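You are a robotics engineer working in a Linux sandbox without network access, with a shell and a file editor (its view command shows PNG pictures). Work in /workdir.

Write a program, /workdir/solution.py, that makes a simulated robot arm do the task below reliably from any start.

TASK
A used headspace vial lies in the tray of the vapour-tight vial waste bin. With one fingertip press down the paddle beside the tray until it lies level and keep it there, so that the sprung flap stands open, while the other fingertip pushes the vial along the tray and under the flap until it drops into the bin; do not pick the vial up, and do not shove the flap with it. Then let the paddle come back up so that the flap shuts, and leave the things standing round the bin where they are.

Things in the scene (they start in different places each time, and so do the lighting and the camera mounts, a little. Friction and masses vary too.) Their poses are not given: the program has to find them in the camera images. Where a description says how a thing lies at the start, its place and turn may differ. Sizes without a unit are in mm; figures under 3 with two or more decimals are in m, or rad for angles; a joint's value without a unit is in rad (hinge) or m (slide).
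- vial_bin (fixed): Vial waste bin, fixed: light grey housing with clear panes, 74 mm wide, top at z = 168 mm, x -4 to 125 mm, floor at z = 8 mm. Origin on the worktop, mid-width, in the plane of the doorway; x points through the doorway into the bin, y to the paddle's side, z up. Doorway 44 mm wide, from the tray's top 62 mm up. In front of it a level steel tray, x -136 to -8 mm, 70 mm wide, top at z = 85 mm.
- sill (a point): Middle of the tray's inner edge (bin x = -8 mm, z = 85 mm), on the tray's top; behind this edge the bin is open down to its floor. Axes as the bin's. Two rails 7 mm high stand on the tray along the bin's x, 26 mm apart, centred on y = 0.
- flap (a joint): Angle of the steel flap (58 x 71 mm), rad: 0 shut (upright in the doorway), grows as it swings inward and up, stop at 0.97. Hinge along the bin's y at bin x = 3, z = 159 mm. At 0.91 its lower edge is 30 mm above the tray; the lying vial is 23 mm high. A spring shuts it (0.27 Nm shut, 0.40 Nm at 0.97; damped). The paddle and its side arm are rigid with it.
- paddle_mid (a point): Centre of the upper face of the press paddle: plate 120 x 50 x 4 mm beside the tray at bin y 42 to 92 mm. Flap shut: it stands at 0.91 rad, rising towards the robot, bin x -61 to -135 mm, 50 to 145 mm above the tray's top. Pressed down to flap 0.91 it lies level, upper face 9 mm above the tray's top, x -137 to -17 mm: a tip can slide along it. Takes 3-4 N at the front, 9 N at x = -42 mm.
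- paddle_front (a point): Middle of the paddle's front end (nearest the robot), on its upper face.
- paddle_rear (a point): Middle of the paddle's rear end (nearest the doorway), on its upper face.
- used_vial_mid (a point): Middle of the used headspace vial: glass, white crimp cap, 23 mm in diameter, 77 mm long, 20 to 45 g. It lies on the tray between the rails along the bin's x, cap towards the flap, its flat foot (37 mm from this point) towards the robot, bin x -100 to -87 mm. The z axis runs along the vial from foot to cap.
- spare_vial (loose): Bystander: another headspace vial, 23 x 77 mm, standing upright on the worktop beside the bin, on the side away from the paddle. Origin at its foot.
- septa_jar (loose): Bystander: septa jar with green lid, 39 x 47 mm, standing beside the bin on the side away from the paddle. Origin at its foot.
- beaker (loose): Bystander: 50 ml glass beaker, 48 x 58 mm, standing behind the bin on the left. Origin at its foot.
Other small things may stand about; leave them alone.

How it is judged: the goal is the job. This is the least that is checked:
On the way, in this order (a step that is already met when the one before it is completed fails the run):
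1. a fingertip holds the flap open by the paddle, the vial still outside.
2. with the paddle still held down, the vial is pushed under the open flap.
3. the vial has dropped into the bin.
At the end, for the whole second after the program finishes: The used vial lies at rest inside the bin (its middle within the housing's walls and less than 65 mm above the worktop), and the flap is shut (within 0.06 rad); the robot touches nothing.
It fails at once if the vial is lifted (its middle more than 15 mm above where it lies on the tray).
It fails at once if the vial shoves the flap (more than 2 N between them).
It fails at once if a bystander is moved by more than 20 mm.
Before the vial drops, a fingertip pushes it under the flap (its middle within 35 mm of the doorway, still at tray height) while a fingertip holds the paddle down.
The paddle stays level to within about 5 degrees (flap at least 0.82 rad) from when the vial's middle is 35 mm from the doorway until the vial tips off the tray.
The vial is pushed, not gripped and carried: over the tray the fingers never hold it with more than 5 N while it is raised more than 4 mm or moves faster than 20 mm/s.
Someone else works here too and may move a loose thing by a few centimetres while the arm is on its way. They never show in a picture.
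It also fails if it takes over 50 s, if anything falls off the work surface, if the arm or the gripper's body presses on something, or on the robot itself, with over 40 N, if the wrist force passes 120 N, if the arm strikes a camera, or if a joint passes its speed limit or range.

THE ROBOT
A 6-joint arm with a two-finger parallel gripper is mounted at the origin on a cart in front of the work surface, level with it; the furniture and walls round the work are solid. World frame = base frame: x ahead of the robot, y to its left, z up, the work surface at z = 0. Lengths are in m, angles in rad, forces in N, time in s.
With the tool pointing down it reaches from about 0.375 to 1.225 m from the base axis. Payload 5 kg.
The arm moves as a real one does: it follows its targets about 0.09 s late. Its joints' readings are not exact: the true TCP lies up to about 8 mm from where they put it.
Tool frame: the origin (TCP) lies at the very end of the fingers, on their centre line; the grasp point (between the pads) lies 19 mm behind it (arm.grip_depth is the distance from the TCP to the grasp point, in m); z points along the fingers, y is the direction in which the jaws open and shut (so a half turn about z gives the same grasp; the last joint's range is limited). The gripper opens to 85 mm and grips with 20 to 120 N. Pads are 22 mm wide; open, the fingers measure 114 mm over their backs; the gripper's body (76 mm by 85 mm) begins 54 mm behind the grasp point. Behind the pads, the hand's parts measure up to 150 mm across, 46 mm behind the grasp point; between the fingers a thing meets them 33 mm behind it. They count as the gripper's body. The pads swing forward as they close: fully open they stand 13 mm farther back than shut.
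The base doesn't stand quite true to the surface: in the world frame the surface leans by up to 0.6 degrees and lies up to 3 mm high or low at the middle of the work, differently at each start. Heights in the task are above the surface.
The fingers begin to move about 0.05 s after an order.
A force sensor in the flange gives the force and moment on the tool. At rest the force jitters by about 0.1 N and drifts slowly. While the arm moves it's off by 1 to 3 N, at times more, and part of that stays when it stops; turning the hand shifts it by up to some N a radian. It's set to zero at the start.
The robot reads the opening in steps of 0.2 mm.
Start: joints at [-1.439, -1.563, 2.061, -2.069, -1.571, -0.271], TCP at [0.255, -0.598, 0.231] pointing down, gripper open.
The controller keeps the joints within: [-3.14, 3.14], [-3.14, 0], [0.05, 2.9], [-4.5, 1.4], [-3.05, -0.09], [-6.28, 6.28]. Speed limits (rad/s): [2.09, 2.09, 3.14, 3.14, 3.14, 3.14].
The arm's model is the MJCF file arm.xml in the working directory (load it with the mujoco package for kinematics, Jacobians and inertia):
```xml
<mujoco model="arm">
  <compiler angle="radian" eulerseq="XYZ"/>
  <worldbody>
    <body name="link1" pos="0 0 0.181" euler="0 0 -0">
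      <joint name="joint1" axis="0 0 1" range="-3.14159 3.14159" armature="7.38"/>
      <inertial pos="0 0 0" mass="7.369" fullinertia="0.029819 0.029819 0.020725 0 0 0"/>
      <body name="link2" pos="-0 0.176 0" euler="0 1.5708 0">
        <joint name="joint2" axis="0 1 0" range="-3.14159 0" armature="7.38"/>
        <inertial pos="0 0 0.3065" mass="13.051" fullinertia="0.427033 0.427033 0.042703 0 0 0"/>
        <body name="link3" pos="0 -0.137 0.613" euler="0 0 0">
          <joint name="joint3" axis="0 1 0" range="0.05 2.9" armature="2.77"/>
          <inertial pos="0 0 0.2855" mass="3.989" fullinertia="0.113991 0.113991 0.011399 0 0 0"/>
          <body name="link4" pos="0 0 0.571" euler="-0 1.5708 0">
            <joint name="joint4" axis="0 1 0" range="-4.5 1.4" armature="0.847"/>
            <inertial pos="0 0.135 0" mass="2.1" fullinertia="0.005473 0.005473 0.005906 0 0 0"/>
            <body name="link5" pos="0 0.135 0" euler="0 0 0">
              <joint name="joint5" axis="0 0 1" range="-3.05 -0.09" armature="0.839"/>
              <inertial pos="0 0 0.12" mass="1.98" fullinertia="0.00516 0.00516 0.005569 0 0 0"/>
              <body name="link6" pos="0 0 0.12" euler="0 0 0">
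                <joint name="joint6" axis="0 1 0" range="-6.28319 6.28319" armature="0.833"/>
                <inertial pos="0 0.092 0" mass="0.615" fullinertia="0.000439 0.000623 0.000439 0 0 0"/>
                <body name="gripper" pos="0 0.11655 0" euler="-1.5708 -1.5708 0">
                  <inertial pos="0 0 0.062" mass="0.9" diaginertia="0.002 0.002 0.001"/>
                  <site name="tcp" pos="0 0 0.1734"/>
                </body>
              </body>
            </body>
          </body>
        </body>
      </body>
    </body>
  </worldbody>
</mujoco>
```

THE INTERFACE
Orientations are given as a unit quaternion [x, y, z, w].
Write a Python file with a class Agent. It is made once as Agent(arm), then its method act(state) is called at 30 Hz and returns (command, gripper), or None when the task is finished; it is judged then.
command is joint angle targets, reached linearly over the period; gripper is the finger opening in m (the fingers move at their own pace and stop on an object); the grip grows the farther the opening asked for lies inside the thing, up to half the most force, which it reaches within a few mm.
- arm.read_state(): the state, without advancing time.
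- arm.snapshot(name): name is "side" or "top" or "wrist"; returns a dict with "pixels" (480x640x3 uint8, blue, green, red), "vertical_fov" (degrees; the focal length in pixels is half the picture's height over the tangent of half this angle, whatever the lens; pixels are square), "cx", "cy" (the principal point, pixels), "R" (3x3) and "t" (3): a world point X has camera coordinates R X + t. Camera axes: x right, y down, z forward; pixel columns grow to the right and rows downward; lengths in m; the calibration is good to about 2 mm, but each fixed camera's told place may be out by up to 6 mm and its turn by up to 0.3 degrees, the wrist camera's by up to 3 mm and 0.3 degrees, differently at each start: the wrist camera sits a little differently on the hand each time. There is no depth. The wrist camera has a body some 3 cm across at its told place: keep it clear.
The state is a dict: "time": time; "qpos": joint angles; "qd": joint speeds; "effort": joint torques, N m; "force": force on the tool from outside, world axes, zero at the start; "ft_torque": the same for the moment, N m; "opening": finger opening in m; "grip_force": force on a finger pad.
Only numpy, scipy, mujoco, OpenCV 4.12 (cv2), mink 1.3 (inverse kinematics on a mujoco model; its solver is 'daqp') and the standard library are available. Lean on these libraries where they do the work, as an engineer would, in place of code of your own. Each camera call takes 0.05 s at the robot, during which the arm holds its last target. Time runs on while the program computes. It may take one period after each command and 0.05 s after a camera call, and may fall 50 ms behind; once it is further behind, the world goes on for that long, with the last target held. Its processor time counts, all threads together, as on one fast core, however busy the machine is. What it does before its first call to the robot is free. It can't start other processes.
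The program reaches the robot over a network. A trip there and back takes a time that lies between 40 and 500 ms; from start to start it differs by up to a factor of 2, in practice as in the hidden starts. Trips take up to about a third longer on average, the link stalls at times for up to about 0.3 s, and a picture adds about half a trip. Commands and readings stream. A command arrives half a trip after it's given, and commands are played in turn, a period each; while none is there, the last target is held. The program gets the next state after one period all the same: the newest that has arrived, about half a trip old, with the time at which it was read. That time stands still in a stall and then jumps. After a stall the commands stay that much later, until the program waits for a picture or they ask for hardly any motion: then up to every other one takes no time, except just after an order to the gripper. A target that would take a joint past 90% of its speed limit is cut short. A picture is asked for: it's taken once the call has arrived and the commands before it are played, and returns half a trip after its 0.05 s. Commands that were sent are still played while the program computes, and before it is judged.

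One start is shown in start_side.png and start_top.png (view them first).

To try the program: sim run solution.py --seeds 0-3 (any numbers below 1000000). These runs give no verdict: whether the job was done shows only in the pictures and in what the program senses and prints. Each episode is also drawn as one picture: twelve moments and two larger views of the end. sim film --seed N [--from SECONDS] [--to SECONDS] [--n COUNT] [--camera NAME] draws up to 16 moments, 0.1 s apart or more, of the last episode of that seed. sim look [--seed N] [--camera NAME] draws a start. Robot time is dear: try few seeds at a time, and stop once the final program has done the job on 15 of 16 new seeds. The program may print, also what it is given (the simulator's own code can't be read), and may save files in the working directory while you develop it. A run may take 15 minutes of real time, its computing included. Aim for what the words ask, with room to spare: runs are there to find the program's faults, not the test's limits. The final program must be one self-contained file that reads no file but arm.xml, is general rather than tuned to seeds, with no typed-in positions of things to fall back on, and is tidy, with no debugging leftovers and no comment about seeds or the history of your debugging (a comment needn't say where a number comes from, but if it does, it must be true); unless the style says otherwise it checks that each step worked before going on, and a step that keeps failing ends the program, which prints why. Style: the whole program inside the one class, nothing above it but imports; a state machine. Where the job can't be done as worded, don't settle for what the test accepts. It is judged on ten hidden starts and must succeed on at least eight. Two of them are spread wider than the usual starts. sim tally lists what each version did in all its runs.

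View /workdir/start_side.png

View /workdir/start_top.png

```bash
cd /workdir; ls -la; cat arm.xml; sim --help; sim run --help; sim look --help; sim film --help; nproc; python -V
```

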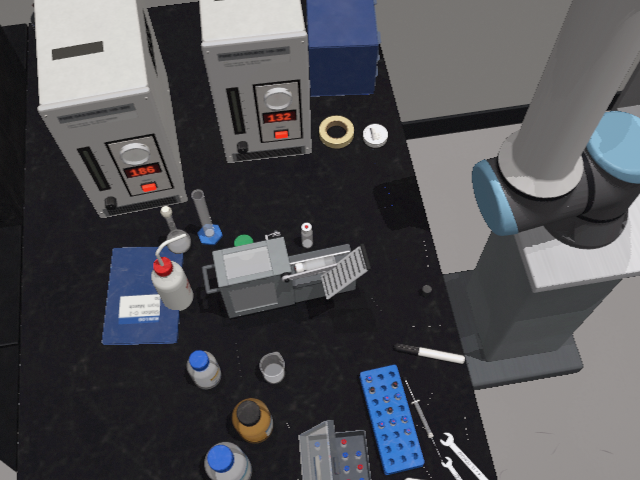

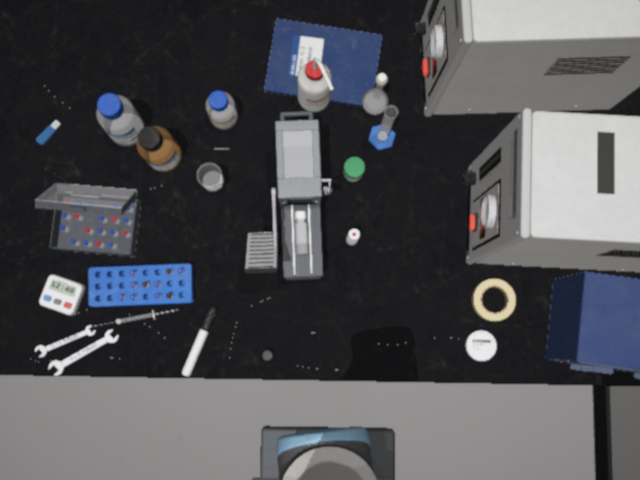

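```text
total 744
drwxr-xr-x  3 agent agent   4096 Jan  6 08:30 .
drwxr-xr-x 23 root  root    4096 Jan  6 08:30 ..
-rw-r--r--  1 agent agent   1916 Jan  1  1970 arm.xml
drwxr-xr-x  2 agent agent   4096 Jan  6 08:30 pics
-rw-r--r--  1 agent agent 397585 Jan  1  1970 start_side.png
-rw-r--r--  1 agent agent 342568 Jan  1  1970 start_top.png
<mujoco model="arm">
  <compiler angle="radian" eulerseq="XYZ"/>
  <worldbody>
    <body name="link1" pos="0 0 0.181" euler="0 0 -0">
      <joint name="joint1" axis="0 0 1" range="-3.14159 3.14159" armature="7.38"/>
      <inertial pos="0 0 0" mass="7.369" fullinertia="0.029819 0.029819 0.020725 0 0 0"/>
      <body name="link2" pos="-0 0.176 0" euler="0 1.5708 0">
        <joint name="joint2" axis="0 1 0" range="-3.14159 0" armature="7.38"/>
        <inertial pos="0 0 0.3065" mass="13.051" fullinertia="0.427033 0.427033 0.042703 0 0 0"/>
        <body name="link3" pos="0 -0.137 0.613" euler="0 0 0">
          <joint name="joint3" axis="0 1 0" range="0.05 2.9" armature="2.77"/>
          <inertial pos="0 0 0.2855" mass="3.989" fullinertia="0.113991 0.113991 0.011399 0 0 0"/>
          <body name="link4" pos="0 0 0.571" euler="-0 1.5708 0">
            <joint name="joint4" axis="0 1 0" range="-4.5 1.4" armature="0.847"/>
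            <inertial pos="0 0.135 0" mass="2.1" fullinertia="0.005473 0.005473 0.005906 0 0 0"/>
            <body name="link5" pos="0 0.135 0" euler="0 0 0">
              <joint name="joint5" axis="0 0 1" range="-3.05 -0.09" armature="0.839"/>
              <inertial pos="0 0 0.12" mass="1.98" fullinertia="0.00516 0.00516 0.005569 0 0 0"/>
              <body name="link6" pos="0 0 0.12" euler="0 0 0">
                <joint name="joint6" axis="0 1 0" range="-6.28319 6.28319" armature="0.833"/>
                <inertial pos="0 0.092 0" mass="0.615" fullinertia="0.000439 0.000623 0.000439 0 0 0"/>
                <body name="gripper" pos="0 0.11655 0" euler="-1.5708 -1.5708 0">
                  <inertial pos="0 0 0.062" mass="0.9" diaginertia="0.002 0.002 0.001"/>
                  <site name="tcp" pos="0 0 0.1734"/>
                </body>
              </body>
            </body>
          </body>
        </body>
      </body>
    </body>
  </worldbody>
</mujoco>usage: sim [-h] {run,look,film,tally} ...

positional arguments:
  {run,look,film,tally}

options:
  -h, --help            show this help message and exit
usage: sim run [-h] [--seeds SEEDS] [--film] program

positional arguments:
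  program

options:
  -h, --help     show this help message and exit
  --seeds SEEDS
  --film
usage: sim look [-h] [--seed SEED] [--camera CAMERA]

options:
  -h, --help       show this help message and exit
  --seed SEED
  --camera CAMERA
usage: sim film [-h] [--seed SEED] [--from START] [--to STOP] [--n N]
                [--camera CAMERA]

options:
  -h, --help       show this help message and exit
  --seed SEED
  --from START
  --to STOP
  --n N
  --camera CAMERA
4
Python 3.13.15
```

```bash
cd /workdir; for s in 0 1 2 3 4 5; do sim look --seed $s; done; sim look --seed 0 --camera wrist; ls pics; sim tally
```

```text
picture: /workdir/pics/look_1.png
picture: /workdir/pics/look_2.png
picture: /workdir/pics/look_3.png
picture: /workdir/pics/look_4.png
picture: /workdir/pics/look_5.png
picture: /workdir/pics/look_6.png
picture: /workdir/pics/look_7.png
look_1.png
look_2.png
look_3.png
look_4.png
look_5.png
look_6.png
look_7.png
no runs yet
```

```bash
cd /workdir; python -c "
import cv2,numpy as np
ims=[cv2.imread(f'pics/look_{i}.png') for i in range(1,8)]
print([i.shape for i in ims])
cv2.imwrite('m.png',np.vstack([np.hstack(ims[:2]),np.hstack(ims[2:4]),np.hstack(ims[4:6])]))
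"
```

View /workdir/m.png

View /workdir/pics/look_7.png

```text
[(480, 640, 3), (480, 640, 3), (480, 640, 3), (480, 640, 3), (480, 640, 3), (480, 640, 3), (480, 640, 3)]
```

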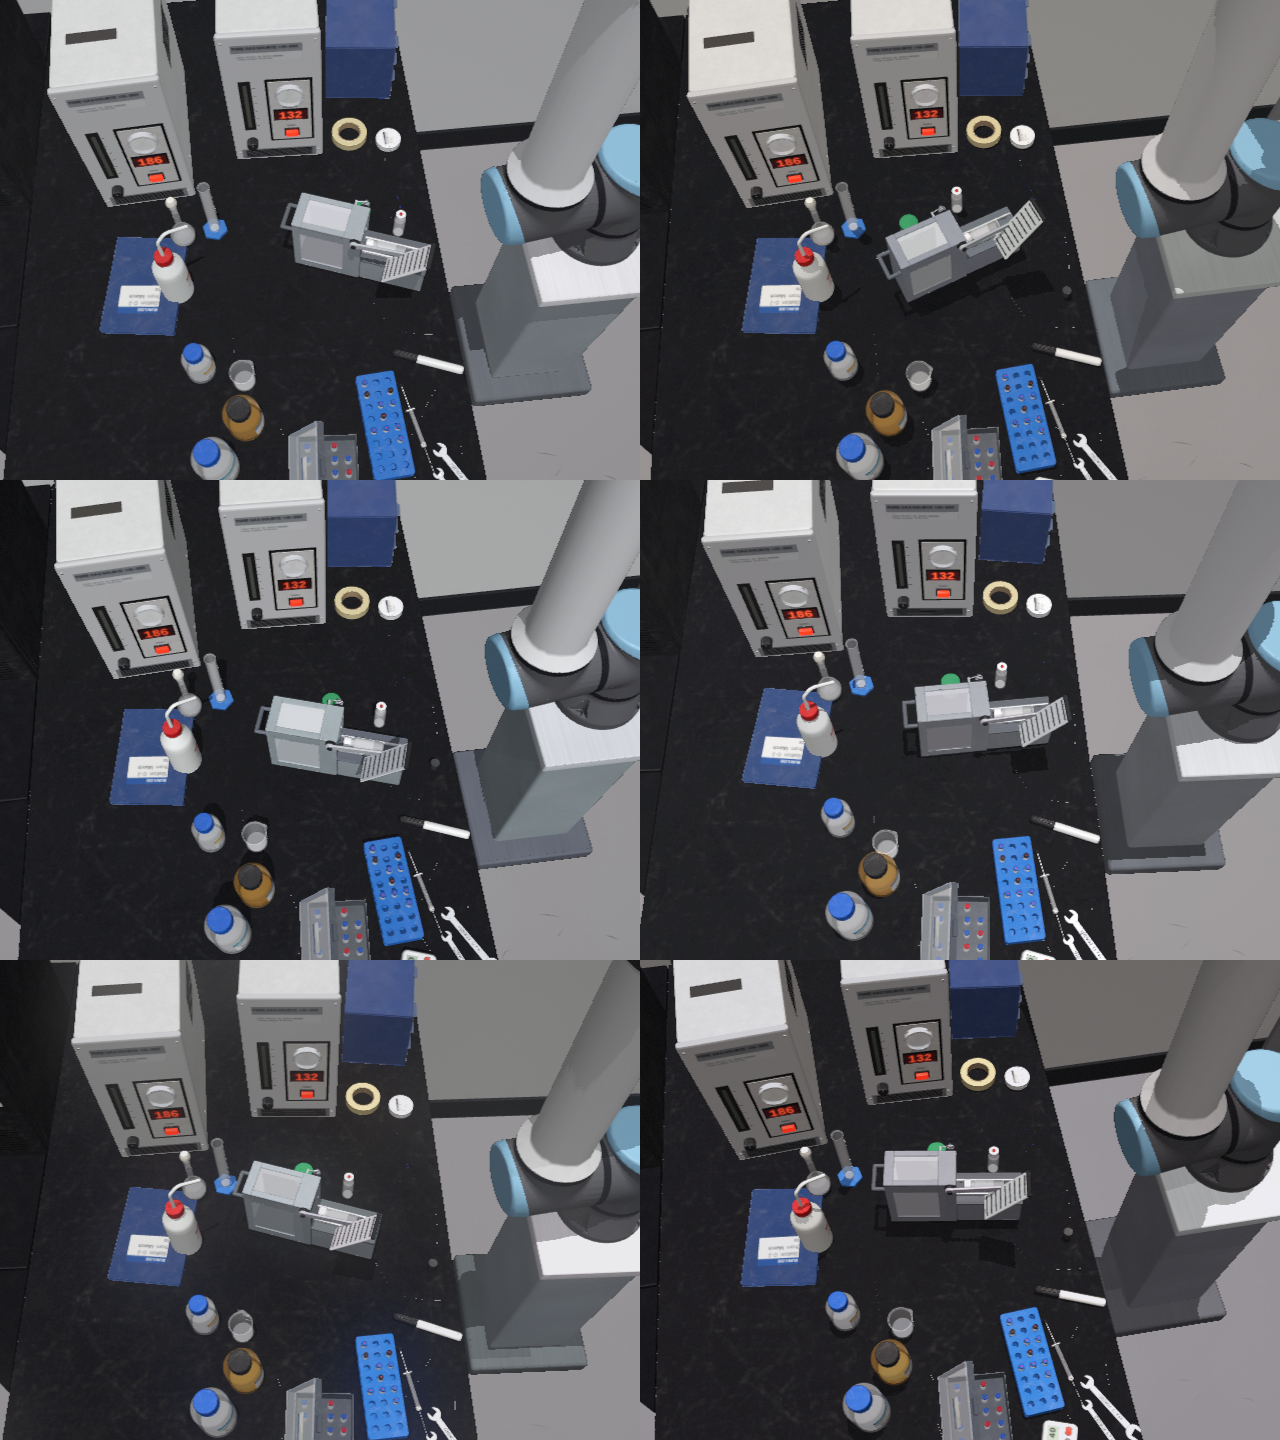

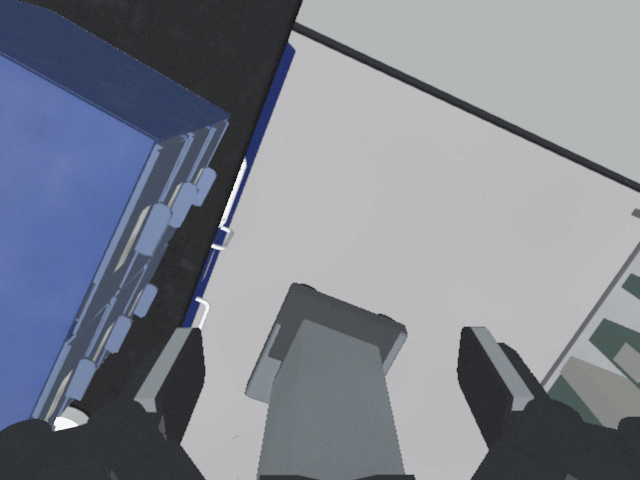

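```bash
cd /workdir; mkdir -p dev data; cat > dev/snap.py <<'E'
import numpy as np, pickle, time
class Agent:
    def __init__(s, arm): s.arm=arm
    def act(s, st):
        print(st, s.arm.grip_depth, [a for a in dir(s.arm) if a[0]!='_'])
        d={'state':st}
        for n in ('top','side','wrist'):
            d[n]=s.arm.snapshot(n); print(n,{k:v for k,v in d[n].items() if k!='pixels'}, -np.array(d[n]['R']).T@d[n]['t'], s.arm.read_state()['time'])
        pickle.dump(d,open('data/s0.pkl','wb'))
        return None
E
sim run dev/snap.py --seeds 0; ls data pics; for s in 0 1 2 3 4 5; do sim look --seed $s --camera top; done
```

```text
seed 0: ran (1.73 s)
  peaks (forces smoothed over 0.04 s; joint_speed as a share of its limit): {'wrist_N': 0.02, 'joint_speed': 0.0}
  printed:
    {'time': 0.0, 'qpos': array([-1.43901203, -1.5633065 ,  2.06122266, -2.06879533, -1.57079988,
           -0.27103113]), 'qd': array([ 0.00137562, -0.00055711, -0.00196655, -0.00116929, -0.00184608,
            0.00035481]), 'effort': array([-1.93382792e-01, -4.20395086e+01, -4.13894070e+01, -4.11237869e+00,
           -1.82735466e-03,  4.03448089e-03]), 'force': array([0., 0., 0.]), 'ft_torque': array([-7.48787655e-05, -1.05356815e-03,  6.37314332e-04]), 'grip_force': 0.0, 'opening': 0.085511} 0.0187 ['MotionError', 'grip_depth', 'read_state', 'snapshot']
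    top {'vertical_fov': 34.59432260619673, 'cx': 312.6789596992334, 'cy': 238.84548561512736, 'R': array([[ 0.00264486, -0.99999011, -0.00357543],
           [-0.99181607, -0.00216681, -0.12765652],
           [ 0.12764752,  0.0038838 , -0.99181199]]), 't': array([0.08371909, 0.61165182, 1.39099663])} [0.42886742 0.07964124 1.45798782] 0.1083
    side {'vertical_fov': 37.16807749572208, 'cx': 322.08672641345277, 'cy': 237.4608181097313, 'R': array([[-0.99482573,  0.10154802, -0.00312688],
           [ 0.09131833,  0.88027277, -0.46559726],
           [-0.04452797, -0.46347367, -0.8849912 ]]), 't': array([ 0.56722139, -0.02977083,  1.50839338])} [0.63417074 0.66770686 1.32282728] 0.2583
    wrist {'vertical_fov': 56.779529979422016, 'cx': 324.0383379078401, 'cy': 235.05402913073524, 'R': array([[-9.19968883e-01, -3.91990866e-01, -6.44676411e-04],
           [-3.71617516e-01,  8.71628708e-01,  3.19630752e-01],
           [-1.24730417e-01,  2.94289919e-01, -9.47541960e-01]]), 't': array([0.00202434, 0.57490554, 0.58858082])} [ 0.28892123 -0.67352406  0.37394884] 0.4083
1 run
data:
s0.pkl

pics:
look_1.png
look_2.png
look_3.png
look_4.png
look_5.png
look_6.png
look_7.png
picture: /workdir/pics/look_8.png
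picture: /workdir/pics/look_9.png
picture: /workdir/pics/look_10.png
picture: /workdir/pics/look_11.png
picture: /workdir/pics/look_12.png
picture: /workdir/pics/look_13.png
```

```bash
cd /workdir; cat > dev/k.py <<'E'
import numpy as np, mujoco, pickle
m=mujoco.MjModel.from_xml_path('arm.xml'); d=mujoco.MjData(m)
def fk(q):
    d.qpos[:]=q; mujoco.mj_kinematics(m,d); return d.site_xpos[0].copy(), d.site_xmat[0].reshape(3,3).copy()
E
python -c "
import sys; sys.path.insert(0,'dev')
from k import *
import cv2
np.set_printoptions(precision=4,suppress=True)
D=pickle.load(open('data/s0.pkl','rb'))
p,R=fk(D['state']['qpos']); print(p,R)
w=D['wrist']; c=-w['R'].T@w['t']; print(R.T@(c-p)); print(R.T@w['R'].T)
ims=[cv2.resize(cv2.imread(f'pics/look_{i}.png')[60:380,150:470],None,fx=1.6,fy=1.6,interpolation=cv2.INTER_CUBIC) for i in range(8,14)]
cv2.imwrite('m.png',np.vstack([np.hstack(ims[:3]),np.hstack(ims[3:])]))
"
```

View /workdir/m.png

```text
[ 0.2548 -0.598   0.2313] [[ 0.392  -0.92    0.    ]
 [-0.92   -0.392  -0.0001]
 [ 0.0001  0.     -1.    ]]
[ 0.0829 -0.0018 -0.1426]
[[-0.     -0.9475 -0.3197]
 [ 1.      0.0002 -0.0006]
 [ 0.0007 -0.3197  0.9475]]
```

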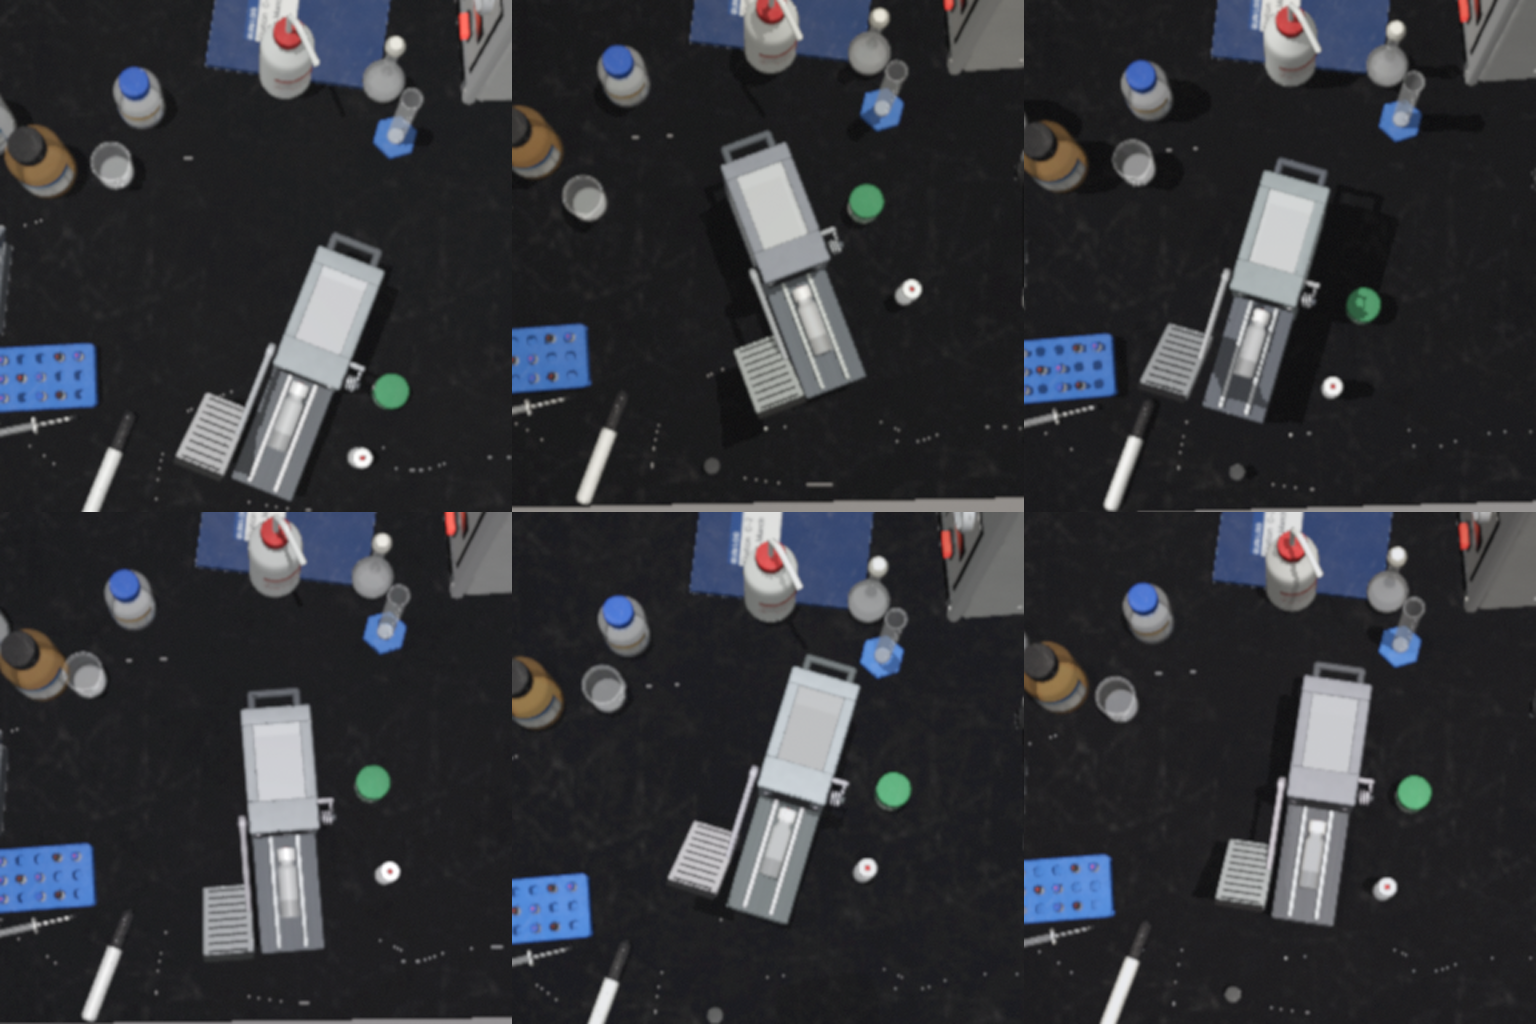

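```bash
cd /workdir; cat > dev/base.py <<'E'
import cv2
import mujoco
import numpy as np
from scipy.spatial.transform import Rotation, Slerp
import pickle, os, time

class Agent:
    DT=1/30
    def __init__(self, arm):
        self.arm=arm
        cv2.setNumThreads(1)
        self.model=mujoco.MjModel.from_xml_path('arm.xml'); self.data=mujoco.MjData(self.model)
        self.run=None; self.grip=0.066
    def fk(self,q):
        self.data.qpos[:]=q; mujoco.mj_kinematics(self.model,self.data)
        return self.data.site_xpos[0].copy(), self.data.site_xmat[0].reshape(3,3).copy()
    def ik(self,p,R,q):
        q=q.copy(); J=np.zeros((6,6))
        for _ in range(50):
            p0,R0=self.fk(q)
            e=np.r_[p-p0,Rotation.from_matrix(R@R0.T).as_rotvec()]
            if np.abs(e).max()<1e-6: break
            mujoco.mj_comPos(self.model,self.data); mujoco.mj_jacSite(self.model,self.data,J[:3],J[3:],0)
            dq=np.linalg.solve(J,e); q+=dq*min(1,0.3/np.abs(dq).max())
        return q
    @staticmethod
    def project(shot,X):
        c=X@shot['R'].T+shot['t']; f=240/np.tan(np.radians(shot['vertical_fov'])/2)
        return c[...,:2]/c[...,2:]*f+[shot['cx'],shot['cy']]
    def coarse(self,shot):
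        cell=0.003
        xs=np.arange(0.25,1.1,cell); ys=np.arange(-0.45,0.45,cell)
        X,Y=np.meshgrid(xs,ys,indexing='ij')
        grey=shot['pixels'].min(axis=2).astype(np.float32)
        def plan(z):
            uv=self.project(shot,np.dstack([X,Y,np.full_like(X,z)])).astype(np.float32)
            return cv2.remap(grey,uv,None,cv2.INTER_LINEAR,borderMode=cv2.BORDER_REPLICATE)
        bench=np.median(plan(0))
        parts=[(0.168,(-4,125,-37,37),[(35,125,42,58),(35,125,-58,-42)],90),
               (0.085,(-136,-20,-35,35),[(-136,-30,-56,-40),(-156,-140,-35,35)],45),
               (0.183,(-135,-61,42,92),[(-135,-61,98,114),(-52,-30,60,92)],70)]
        plans=[np.clip((plan(z)-bench)/c,0,1).astype(np.float32) for z,_,_,c in parts]
        k=np.arange(-58,59)*cell*1000; U,V=np.meshgrid(k,k,indexing='ij')
        best=(-9,)
        for yaw in np.radians(np.arange(-60,61,4)):
            bx=U*np.cos(yaw)+V*np.sin(yaw); by=-U*np.sin(yaw)+V*np.cos(yaw)
            box=lambda b:((bx>b[0])&(bx<b[1])&(by>b[2])&(by<b[3])).astype(np.float32)
            sc=0
            for im,(_,i,o,_) in zip(plans,parts):
                a=box(i); b=sum(map(box,o))
                sc=sc+cv2.filter2D(im,-1,a/a.sum()-b/b.sum())
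            i,j=np.unravel_index(sc.argmax(),sc.shape)
            if sc[i,j]>best[0]: best=(sc[i,j],xs[i],ys[j],yaw)
        return best
    def toolR(self,yaw,tilt):
        return Rotation.from_euler('ZY',[yaw,-tilt]).as_matrix()@np.diag([1,-1,-1.])
    def movej(self,q1,T):
        q0=self.q.copy(); n=int(T/self.DT)
        for i in range(1,n+1):
            s=i/n; s=s**3*(10-15*s+6*s*s); self.q=q0+(q1-q0)*s; yield
    def wait(self,T):
        for _ in range(int(T/self.DT)): yield
    def act(self,st):
        self.st=st
        if self.run is None: self.q=st['qpos'].copy(); self.run=self.main()
        try: next(self.run)
        except StopIteration: return None
        return self.q,self.grip
    def main(self):
        top=self.arm.snapshot('top'); t=time.process_time(); sc,x,y,yaw=self.coarse(top); print(sc,x,y,yaw,time.process_time()-t)
        D={'top':top,'coarse':(x,y,yaw),'w':[]}
        Rb=Rotation.from_euler('z',yaw).as_matrix(); o=np.array([x,y,0])
        p,R=self.fk(self.q)
        yield from self.movej(self.ik(np.r_[p[:2]*0.85,0.40],R,self.q),1.0)
        T=2.0
        for pos,tilt,g in [((-110,33,330),15,.066),((-110,33,265),15,.066),((-110,-10,200),15,.066)][:2]+[((-60,33,265),0,.066)]:
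            q=self.ik(o+Rb@np.array(pos)/1000,self.toolR(yaw,np.radians(tilt)),self.q); print(q)
            self.grip=g
            yield from self.movej(q,T); T=0.9
            yield from self.wait(0.5)
            D['w'].append((self.arm.snapshot('wrist'),self.arm.read_state(),q))
        D['side']=self.arm.snapshot('side')
        pickle.dump(D,open('data/h_%.3f_%.3f.pkl'%(x,y),'wb'))
E
python - <<'E'
import sys; sys.path.insert(0,'dev')
from base import *
a=Agent(None); D=pickle.load(open('data/s0.pkl','rb'))
for i in range(8,14):
    s=dict(D['top']); s['pixels']=cv2.imread(f'pics/look_{i}.png'); t=time.time(); print(a.coarse(s),time.time()-t)
E
sim run dev/base.py --seeds 0-2; ls data
```

```text
(np.float32(2.88512), np.float64(0.5080000000000002), np.float64(0.03600000000000042), np.float64(-0.3490658503988659)) 0.45936012268066406
(np.float32(2.9275424), np.float64(0.6190000000000003), np.float64(0.06300000000000044), np.float64(0.3490658503988659)) 0.4504725933074951
(np.float32(2.8259854), np.float64(0.5920000000000003), np.float64(0.10500000000000048), np.float64(-0.2792526803190927)) 0.47432756423950195
(np.float32(2.9367743), np.float64(0.5710000000000003), np.float64(0.06000000000000044), np.float64(0.06981317007977318)) 0.4607279300689697
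(np.float32(2.9062533), np.float64(0.6070000000000003), np.float64(0.06300000000000044), np.float64(-0.2792526803190927)) 0.46242761611938477
(np.float32(2.865945), np.float64(0.6010000000000003), np.float64(0.04500000000000043), np.float64(-0.13962634015954636)) 0.50364089012146
seed 0: ran (8.62 s, 0.29 s of it while the program computed)
  peaks (forces smoothed over 0.04 s; joint_speed as a share of its limit): {'wrist_N': 1.69, 'joint_speed': 0.61}
  printed:
    2.8853254 0.5080000000000002 0.03600000000000042 -0.3490658503988659 0.5629180030000001
    [-0.13007745 -2.18272516  2.36420954 -2.00810815 -1.62704885  0.21175495]
    [-0.13007745 -2.14279884  2.46667216 -2.15049709 -1.62704885  0.21175495]
    [-0.19141761 -1.93319121  2.28961247 -1.92722552 -1.57079267  0.15765192]
seed 1: ran (8.67 s, 0.33 s of it while the program computed)
  peaks (forces smoothed over 0.04 s; joint_speed as a share of its limit): {'wrist_N': 1.68, 'joint_speed': 0.48}
  printed:
    2.9458284 0.5860000000000003 0.04500000000000043 0.3490658503988659 0.709935044
    [-0.41707273 -2.11016217  2.32127769 -1.97265193 -1.39036199 -0.74882912]
    [-0.41707273 -2.06776598  2.420993   -2.11476342 -1.39036199 -0.74882912]
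    [-0.23367068 -1.82809919  2.22147338 -1.96417585 -1.57079326 -0.58273286]
seed 2: ran (8.47 s, 0.3 s of it while the program computed)
  peaks (forces smoothed over 0.04 s; joint_speed as a share of its limit): {'wrist_N': 1.81, 'joint_speed': 0.68}
  printed:
    2.7990375 0.5740000000000003 0.09300000000000047 -0.3490658503988659 0.628777132
    [ 0.0320958  -1.98573788  2.27134516 -2.10018525 -1.66722271  0.36934412]
    [ 0.03209573 -1.93516612  2.36442478 -2.24383662 -1.66722269  0.36934406]
    [-0.0561783  -1.77495194  2.18249419 -1.97834702 -1.57079274  0.29289125]
seed 0 drawn, picture: /workdir/pics/film_4_0.png
seed 1 drawn, picture: /workdir/pics/film_4_1.png
seed 2 drawn, picture: /workdir/pics/film_4_2.png
3 run
h_0.508_0.036.pkl
h_0.574_0.093.pkl
h_0.586_0.045.pkl
s0.pkl
```

```bash
cd /workdir; python -c "
import pickle,glob,cv2,numpy as np
rows=[]
for f in sorted(glob.glob('data/h_*')):
    D=pickle.load(open(f,'rb')); rows.append(np.hstack([w[0]['pixels'] for w in D['w']]))
    for w in D['w']: print(w[1]['opening'],w[1]['force'],w[1]['qpos']-w[2])
cv2.imwrite('m.png',np.vstack(rows))
"
```

View /workdir/m.png

View /workdir/pics/film_4_0.png

```text
0.065939 [-5.43235787 -1.18494906 -1.85955499] [ 1.03764323e-05 -4.85343653e-06  1.22325734e-05  5.66578591e-06
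 -5.49721080e-06  1.31438998e-05]
0.065939 [-5.37625376 -1.70589215 -1.37606972] [ 2.87414579e-06 -1.74103875e-05  1.74220452e-05 -1.21789183e-05
  8.16529104e-07  8.24550622e-06]
0.065939 [-5.81470826 -0.55510473 -0.06103292] [ 8.08301165e-06 -2.69911318e-06  1.47795129e-05  9.92680153e-07
 -1.99952897e-05  5.10469549e-06]
0.065939 [0.72091837 0.23028524 0.69114898] [-1.26027053e-05 -4.77031326e-06  2.47445432e-06  6.54370083e-06
  5.60241994e-06  1.70596022e-06]
0.065939 [-0.12867601  1.09743771  0.51491477] [-1.31130694e-05  1.90289378e-05  1.26170711e-05 -9.63439513e-06
  1.59933715e-05  1.62586721e-05]
0.065939 [-0.68119289  0.61373594 -0.38043884] [-4.05346483e-07 -1.78587254e-05  1.14972787e-05 -3.74704059e-06
 -5.41908611e-06  6.76894750e-06]
0.065939 [0.82215302 6.39721892 0.49799862] [-1.72333155e-05  7.28716038e-06  2.65713898e-06 -8.46548165e-06
  1.55460756e-05  2.65783901e-06]
0.065939 [0.48076329 6.37591285 1.65032377] [-1.41328417e-05  7.12695417e-06 -7.59731497e-06 -5.01204602e-06
 -9.66628543e-06  1.50203086e-05]
0.065939 [0.68821016 6.41274438 0.49139706] [-6.30887349e-06  8.91790255e-06 -5.08653297e-06 -1.28988190e-05
  1.58089675e-05 -1.45121862e-07]
```

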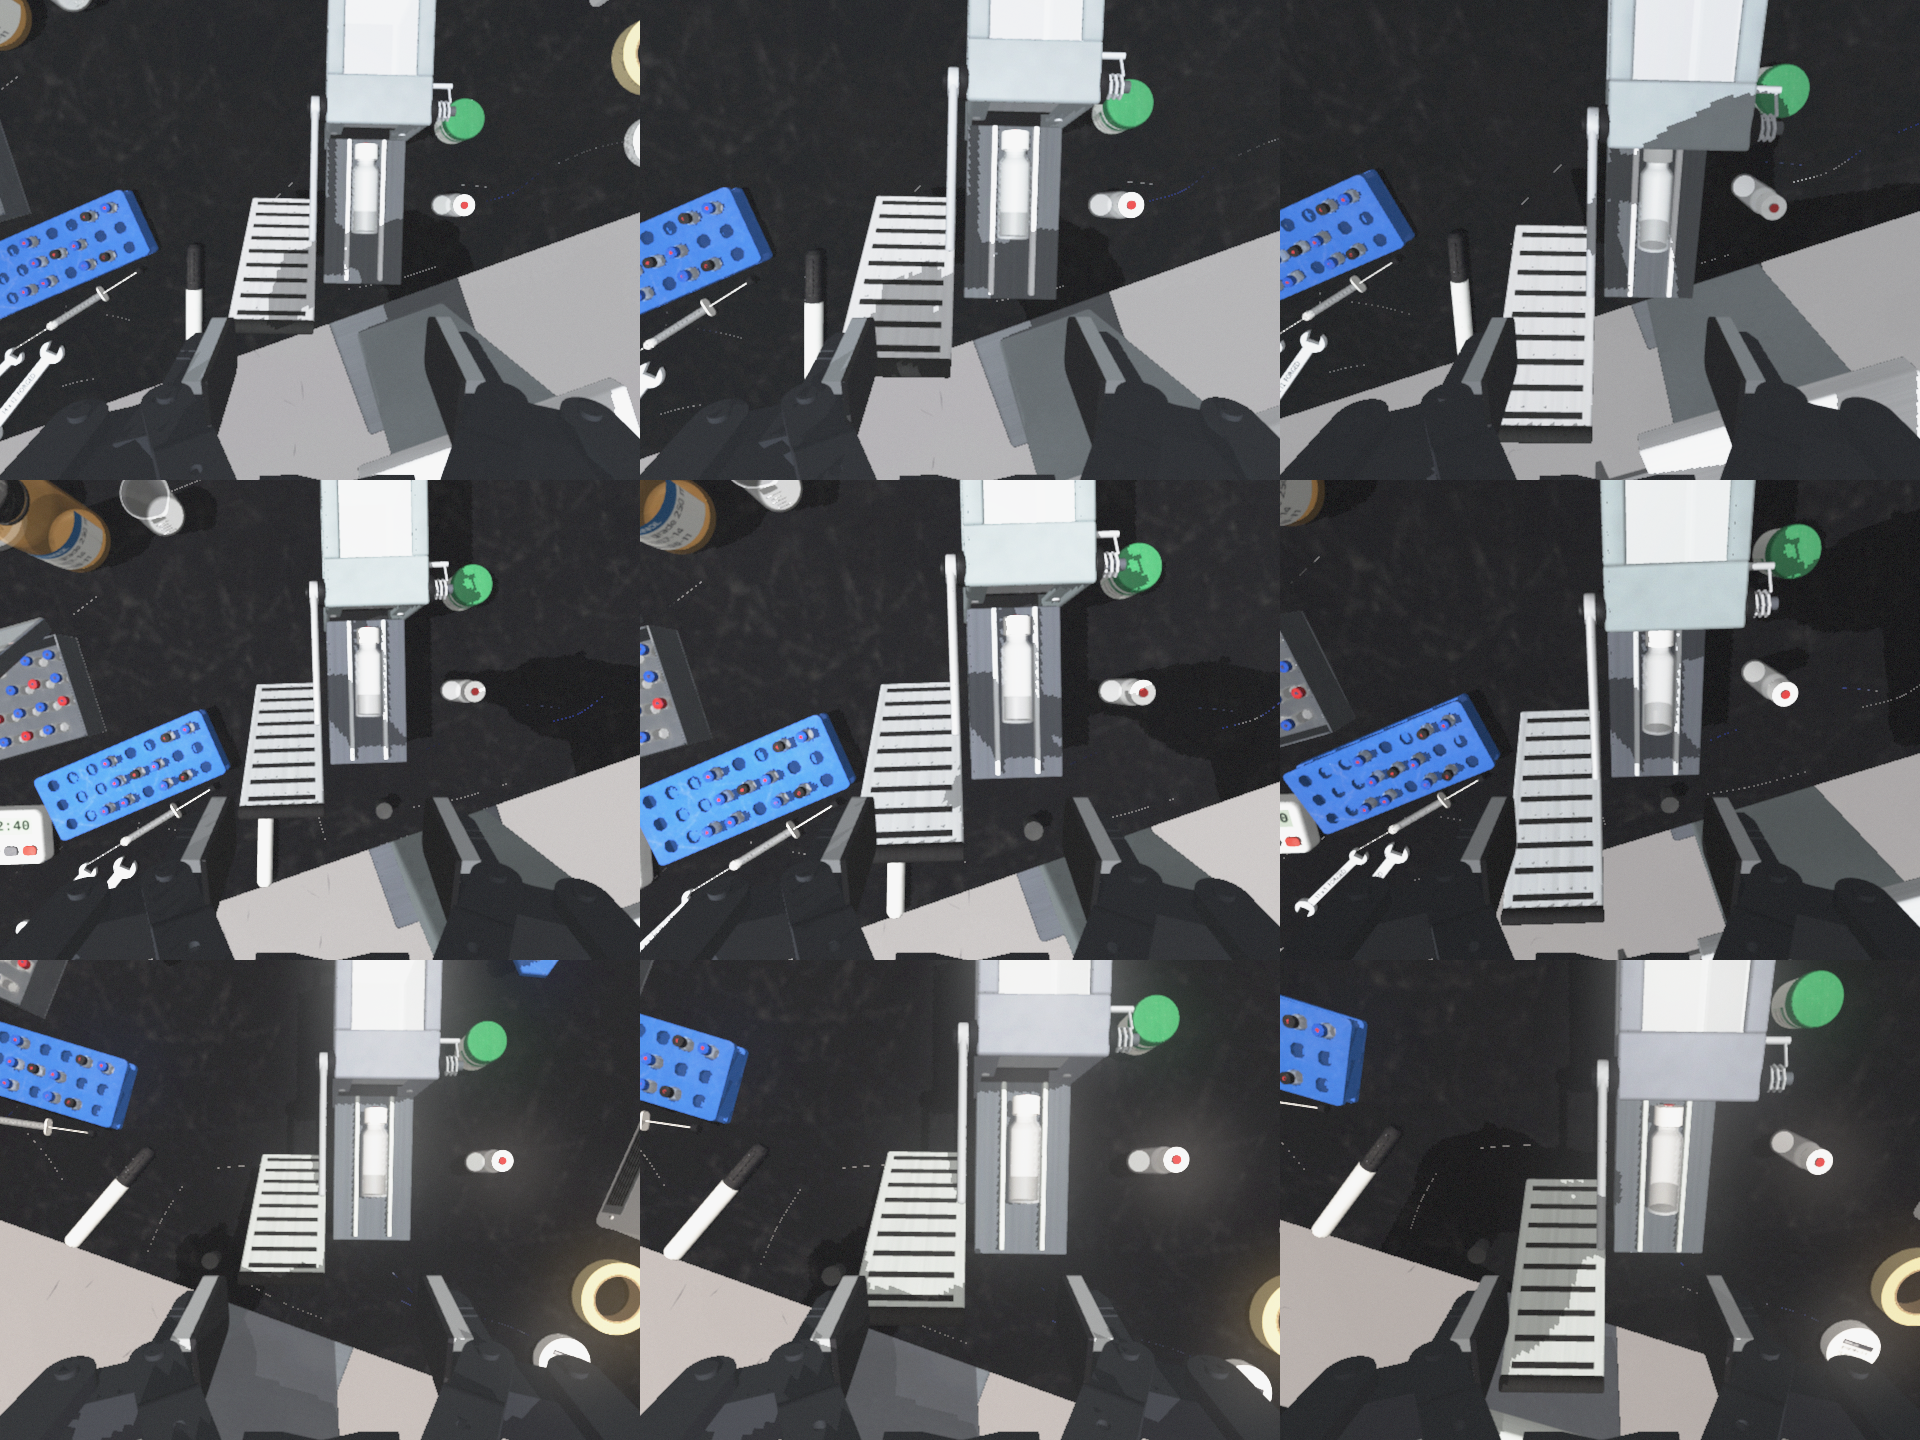

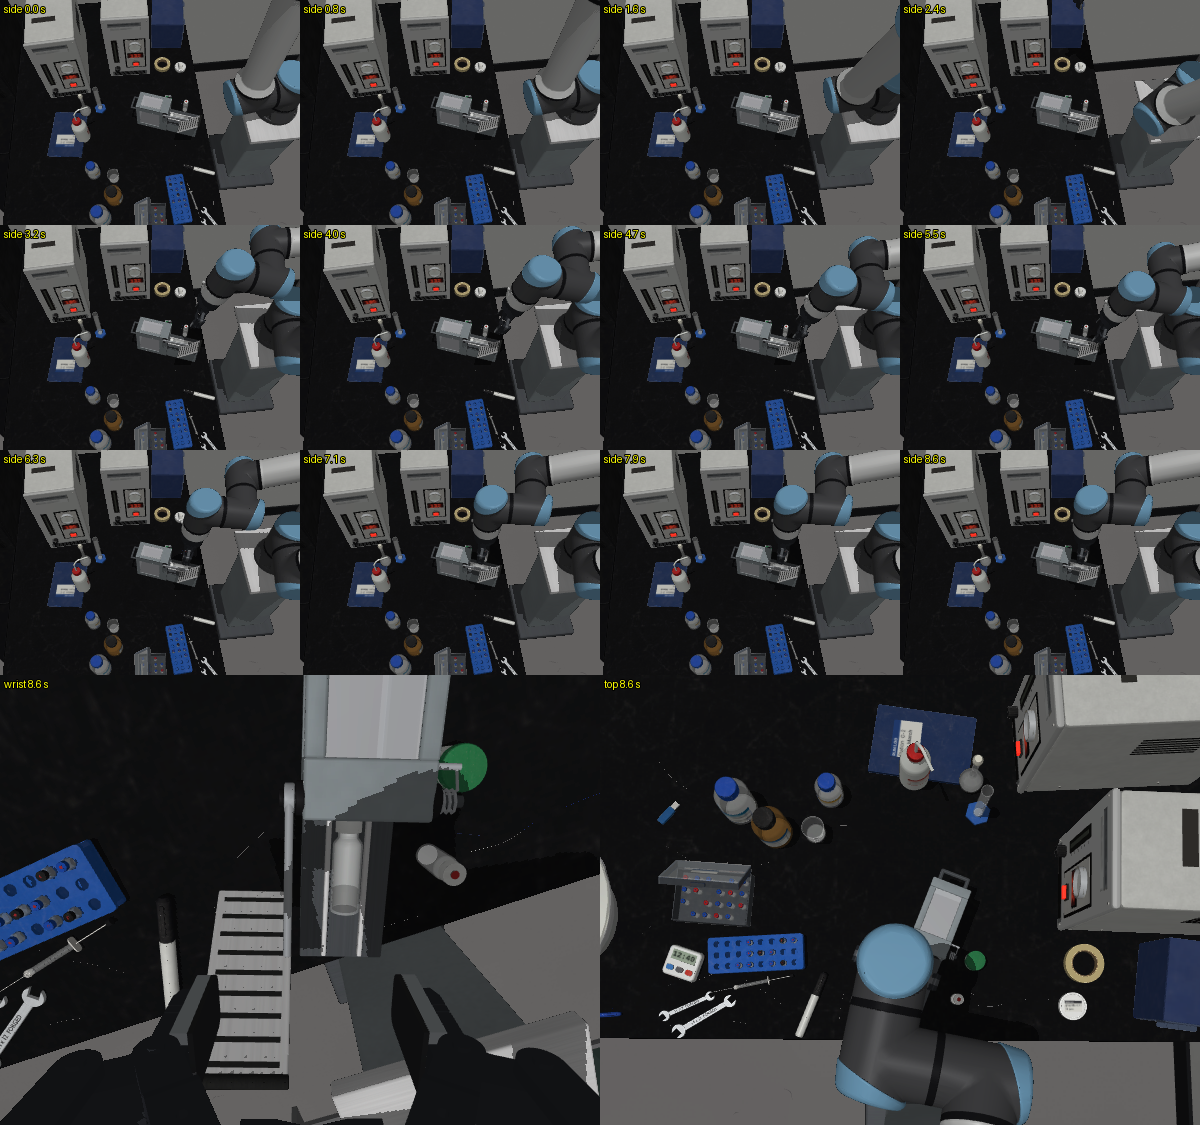

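```bash
cd /workdir; cat > dev/ov.py <<'E'
import sys; sys.path.insert(0,'dev')
from base import *
import glob
np.set_printoptions(precision=4,suppress=True)
a=Agent(None)
def pad(x,y,z=94,ang=0):
    d=0.91-ang; c,s=np.cos(d),np.sin(d); u,w=x-3,z-159
    return (3+c*u+s*w,y,159-s*u+c*w)
E=[((-4,-37,168),(125,-37,168)),((-4,37,168),(125,37,168)),((-4,-37,168),(-4,37,168)),
((-136,-35,85),(-8,-35,85)),((-136,35,85),(-8,35,85)),((-136,-35,85),(-136,35,85)),((-8,-35,85),(-8,35,85)),
((-136,13,92),(-8,13,92)),((-136,-13,92),(-8,-13,92)),
(pad(-137,42),pad(-17,42)),(pad(-137,92),pad(-17,92)),(pad(-137,42),pad(-137,92)),(pad(-17,42),pad(-17,92))]
print(pad(-137,42),pad(-17,42))
from scipy.optimize import least_squares
if __name__=='__main__':
  for f in sorted(glob.glob('data/h_*')):
    D=pickle.load(open(f,'rb'))
    for w,st,q in D['w']:
        p,R=a.fk(st['qpos']); c=-w['R'].T@w['t']; print(R.T@(c-p),Rotation.from_matrix(R.T@w['R'].T).as_euler('zyx',degrees=True),w['vertical_fov'],w['cx'],w['cy'])
  D=pickle.load(open('data/h_0.586_0.045.pkl','rb'))
  cv2.imwrite('m.png',np.hstack([cv2.resize(D['w'][i][0]['pixels'][:,150:510],None,fx=2.7,fy=2.7,interpolation=cv2.INTER_CUBIC) for i in (1,2)]))
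  cv2.imwrite('m2.png',cv2.resize(cv2.imread('start_side.png')[220:330,190:390],None,fx=7,fy=7,interpolation=cv2.INTER_CUBIC))
E
python dev/ov.py
```

View /workdir/m.png

View /workdir/m2.png

```text
(np.float64(-134.2421480082804), 42, np.float64(229.6370498398203)) (np.float64(-60.59265806962301), 42, np.float64(134.89660107702628))
[ 0.0829 -0.0018 -0.1426] [ 90.0001 -18.6452   0.0394] 56.779529979422016 324.0383379078401 235.05402913073524
[ 0.0829 -0.0018 -0.1426] [ 90.     -18.6466   0.0388] 56.779529979422016 324.0383379078401 235.05402913073524
[ 0.0829 -0.0018 -0.1426] [ 90.0005 -18.6454   0.0404] 56.779529979422016 324.0383379078401 235.05402913073524
[ 0.0829 -0.0018 -0.1426] [ 89.9995 -18.6455   0.0389] 56.779529979422016 324.0383379078401 235.05402913073524
[ 0.0829 -0.0018 -0.1426] [ 89.9987 -18.6444   0.0385] 56.779529979422016 324.0383379078401 235.05402913073524
[ 0.0829 -0.0018 -0.1426] [ 90.     -18.6465   0.0392] 56.779529979422016 324.0383379078401 235.05402913073524
[ 0.0829 -0.0018 -0.1426] [ 89.999  -18.6465   0.0379] 56.779529979422016 324.0383379078401 235.05402913073524
[ 0.0829 -0.0018 -0.1426] [ 89.9986 -18.6458   0.0391] 56.779529979422016 324.0383379078401 235.05402913073524
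[ 0.0829 -0.0018 -0.1426] [ 89.9999 -18.6469   0.0382] 56.779529979422016 324.0383379078401 235.05402913073524
```

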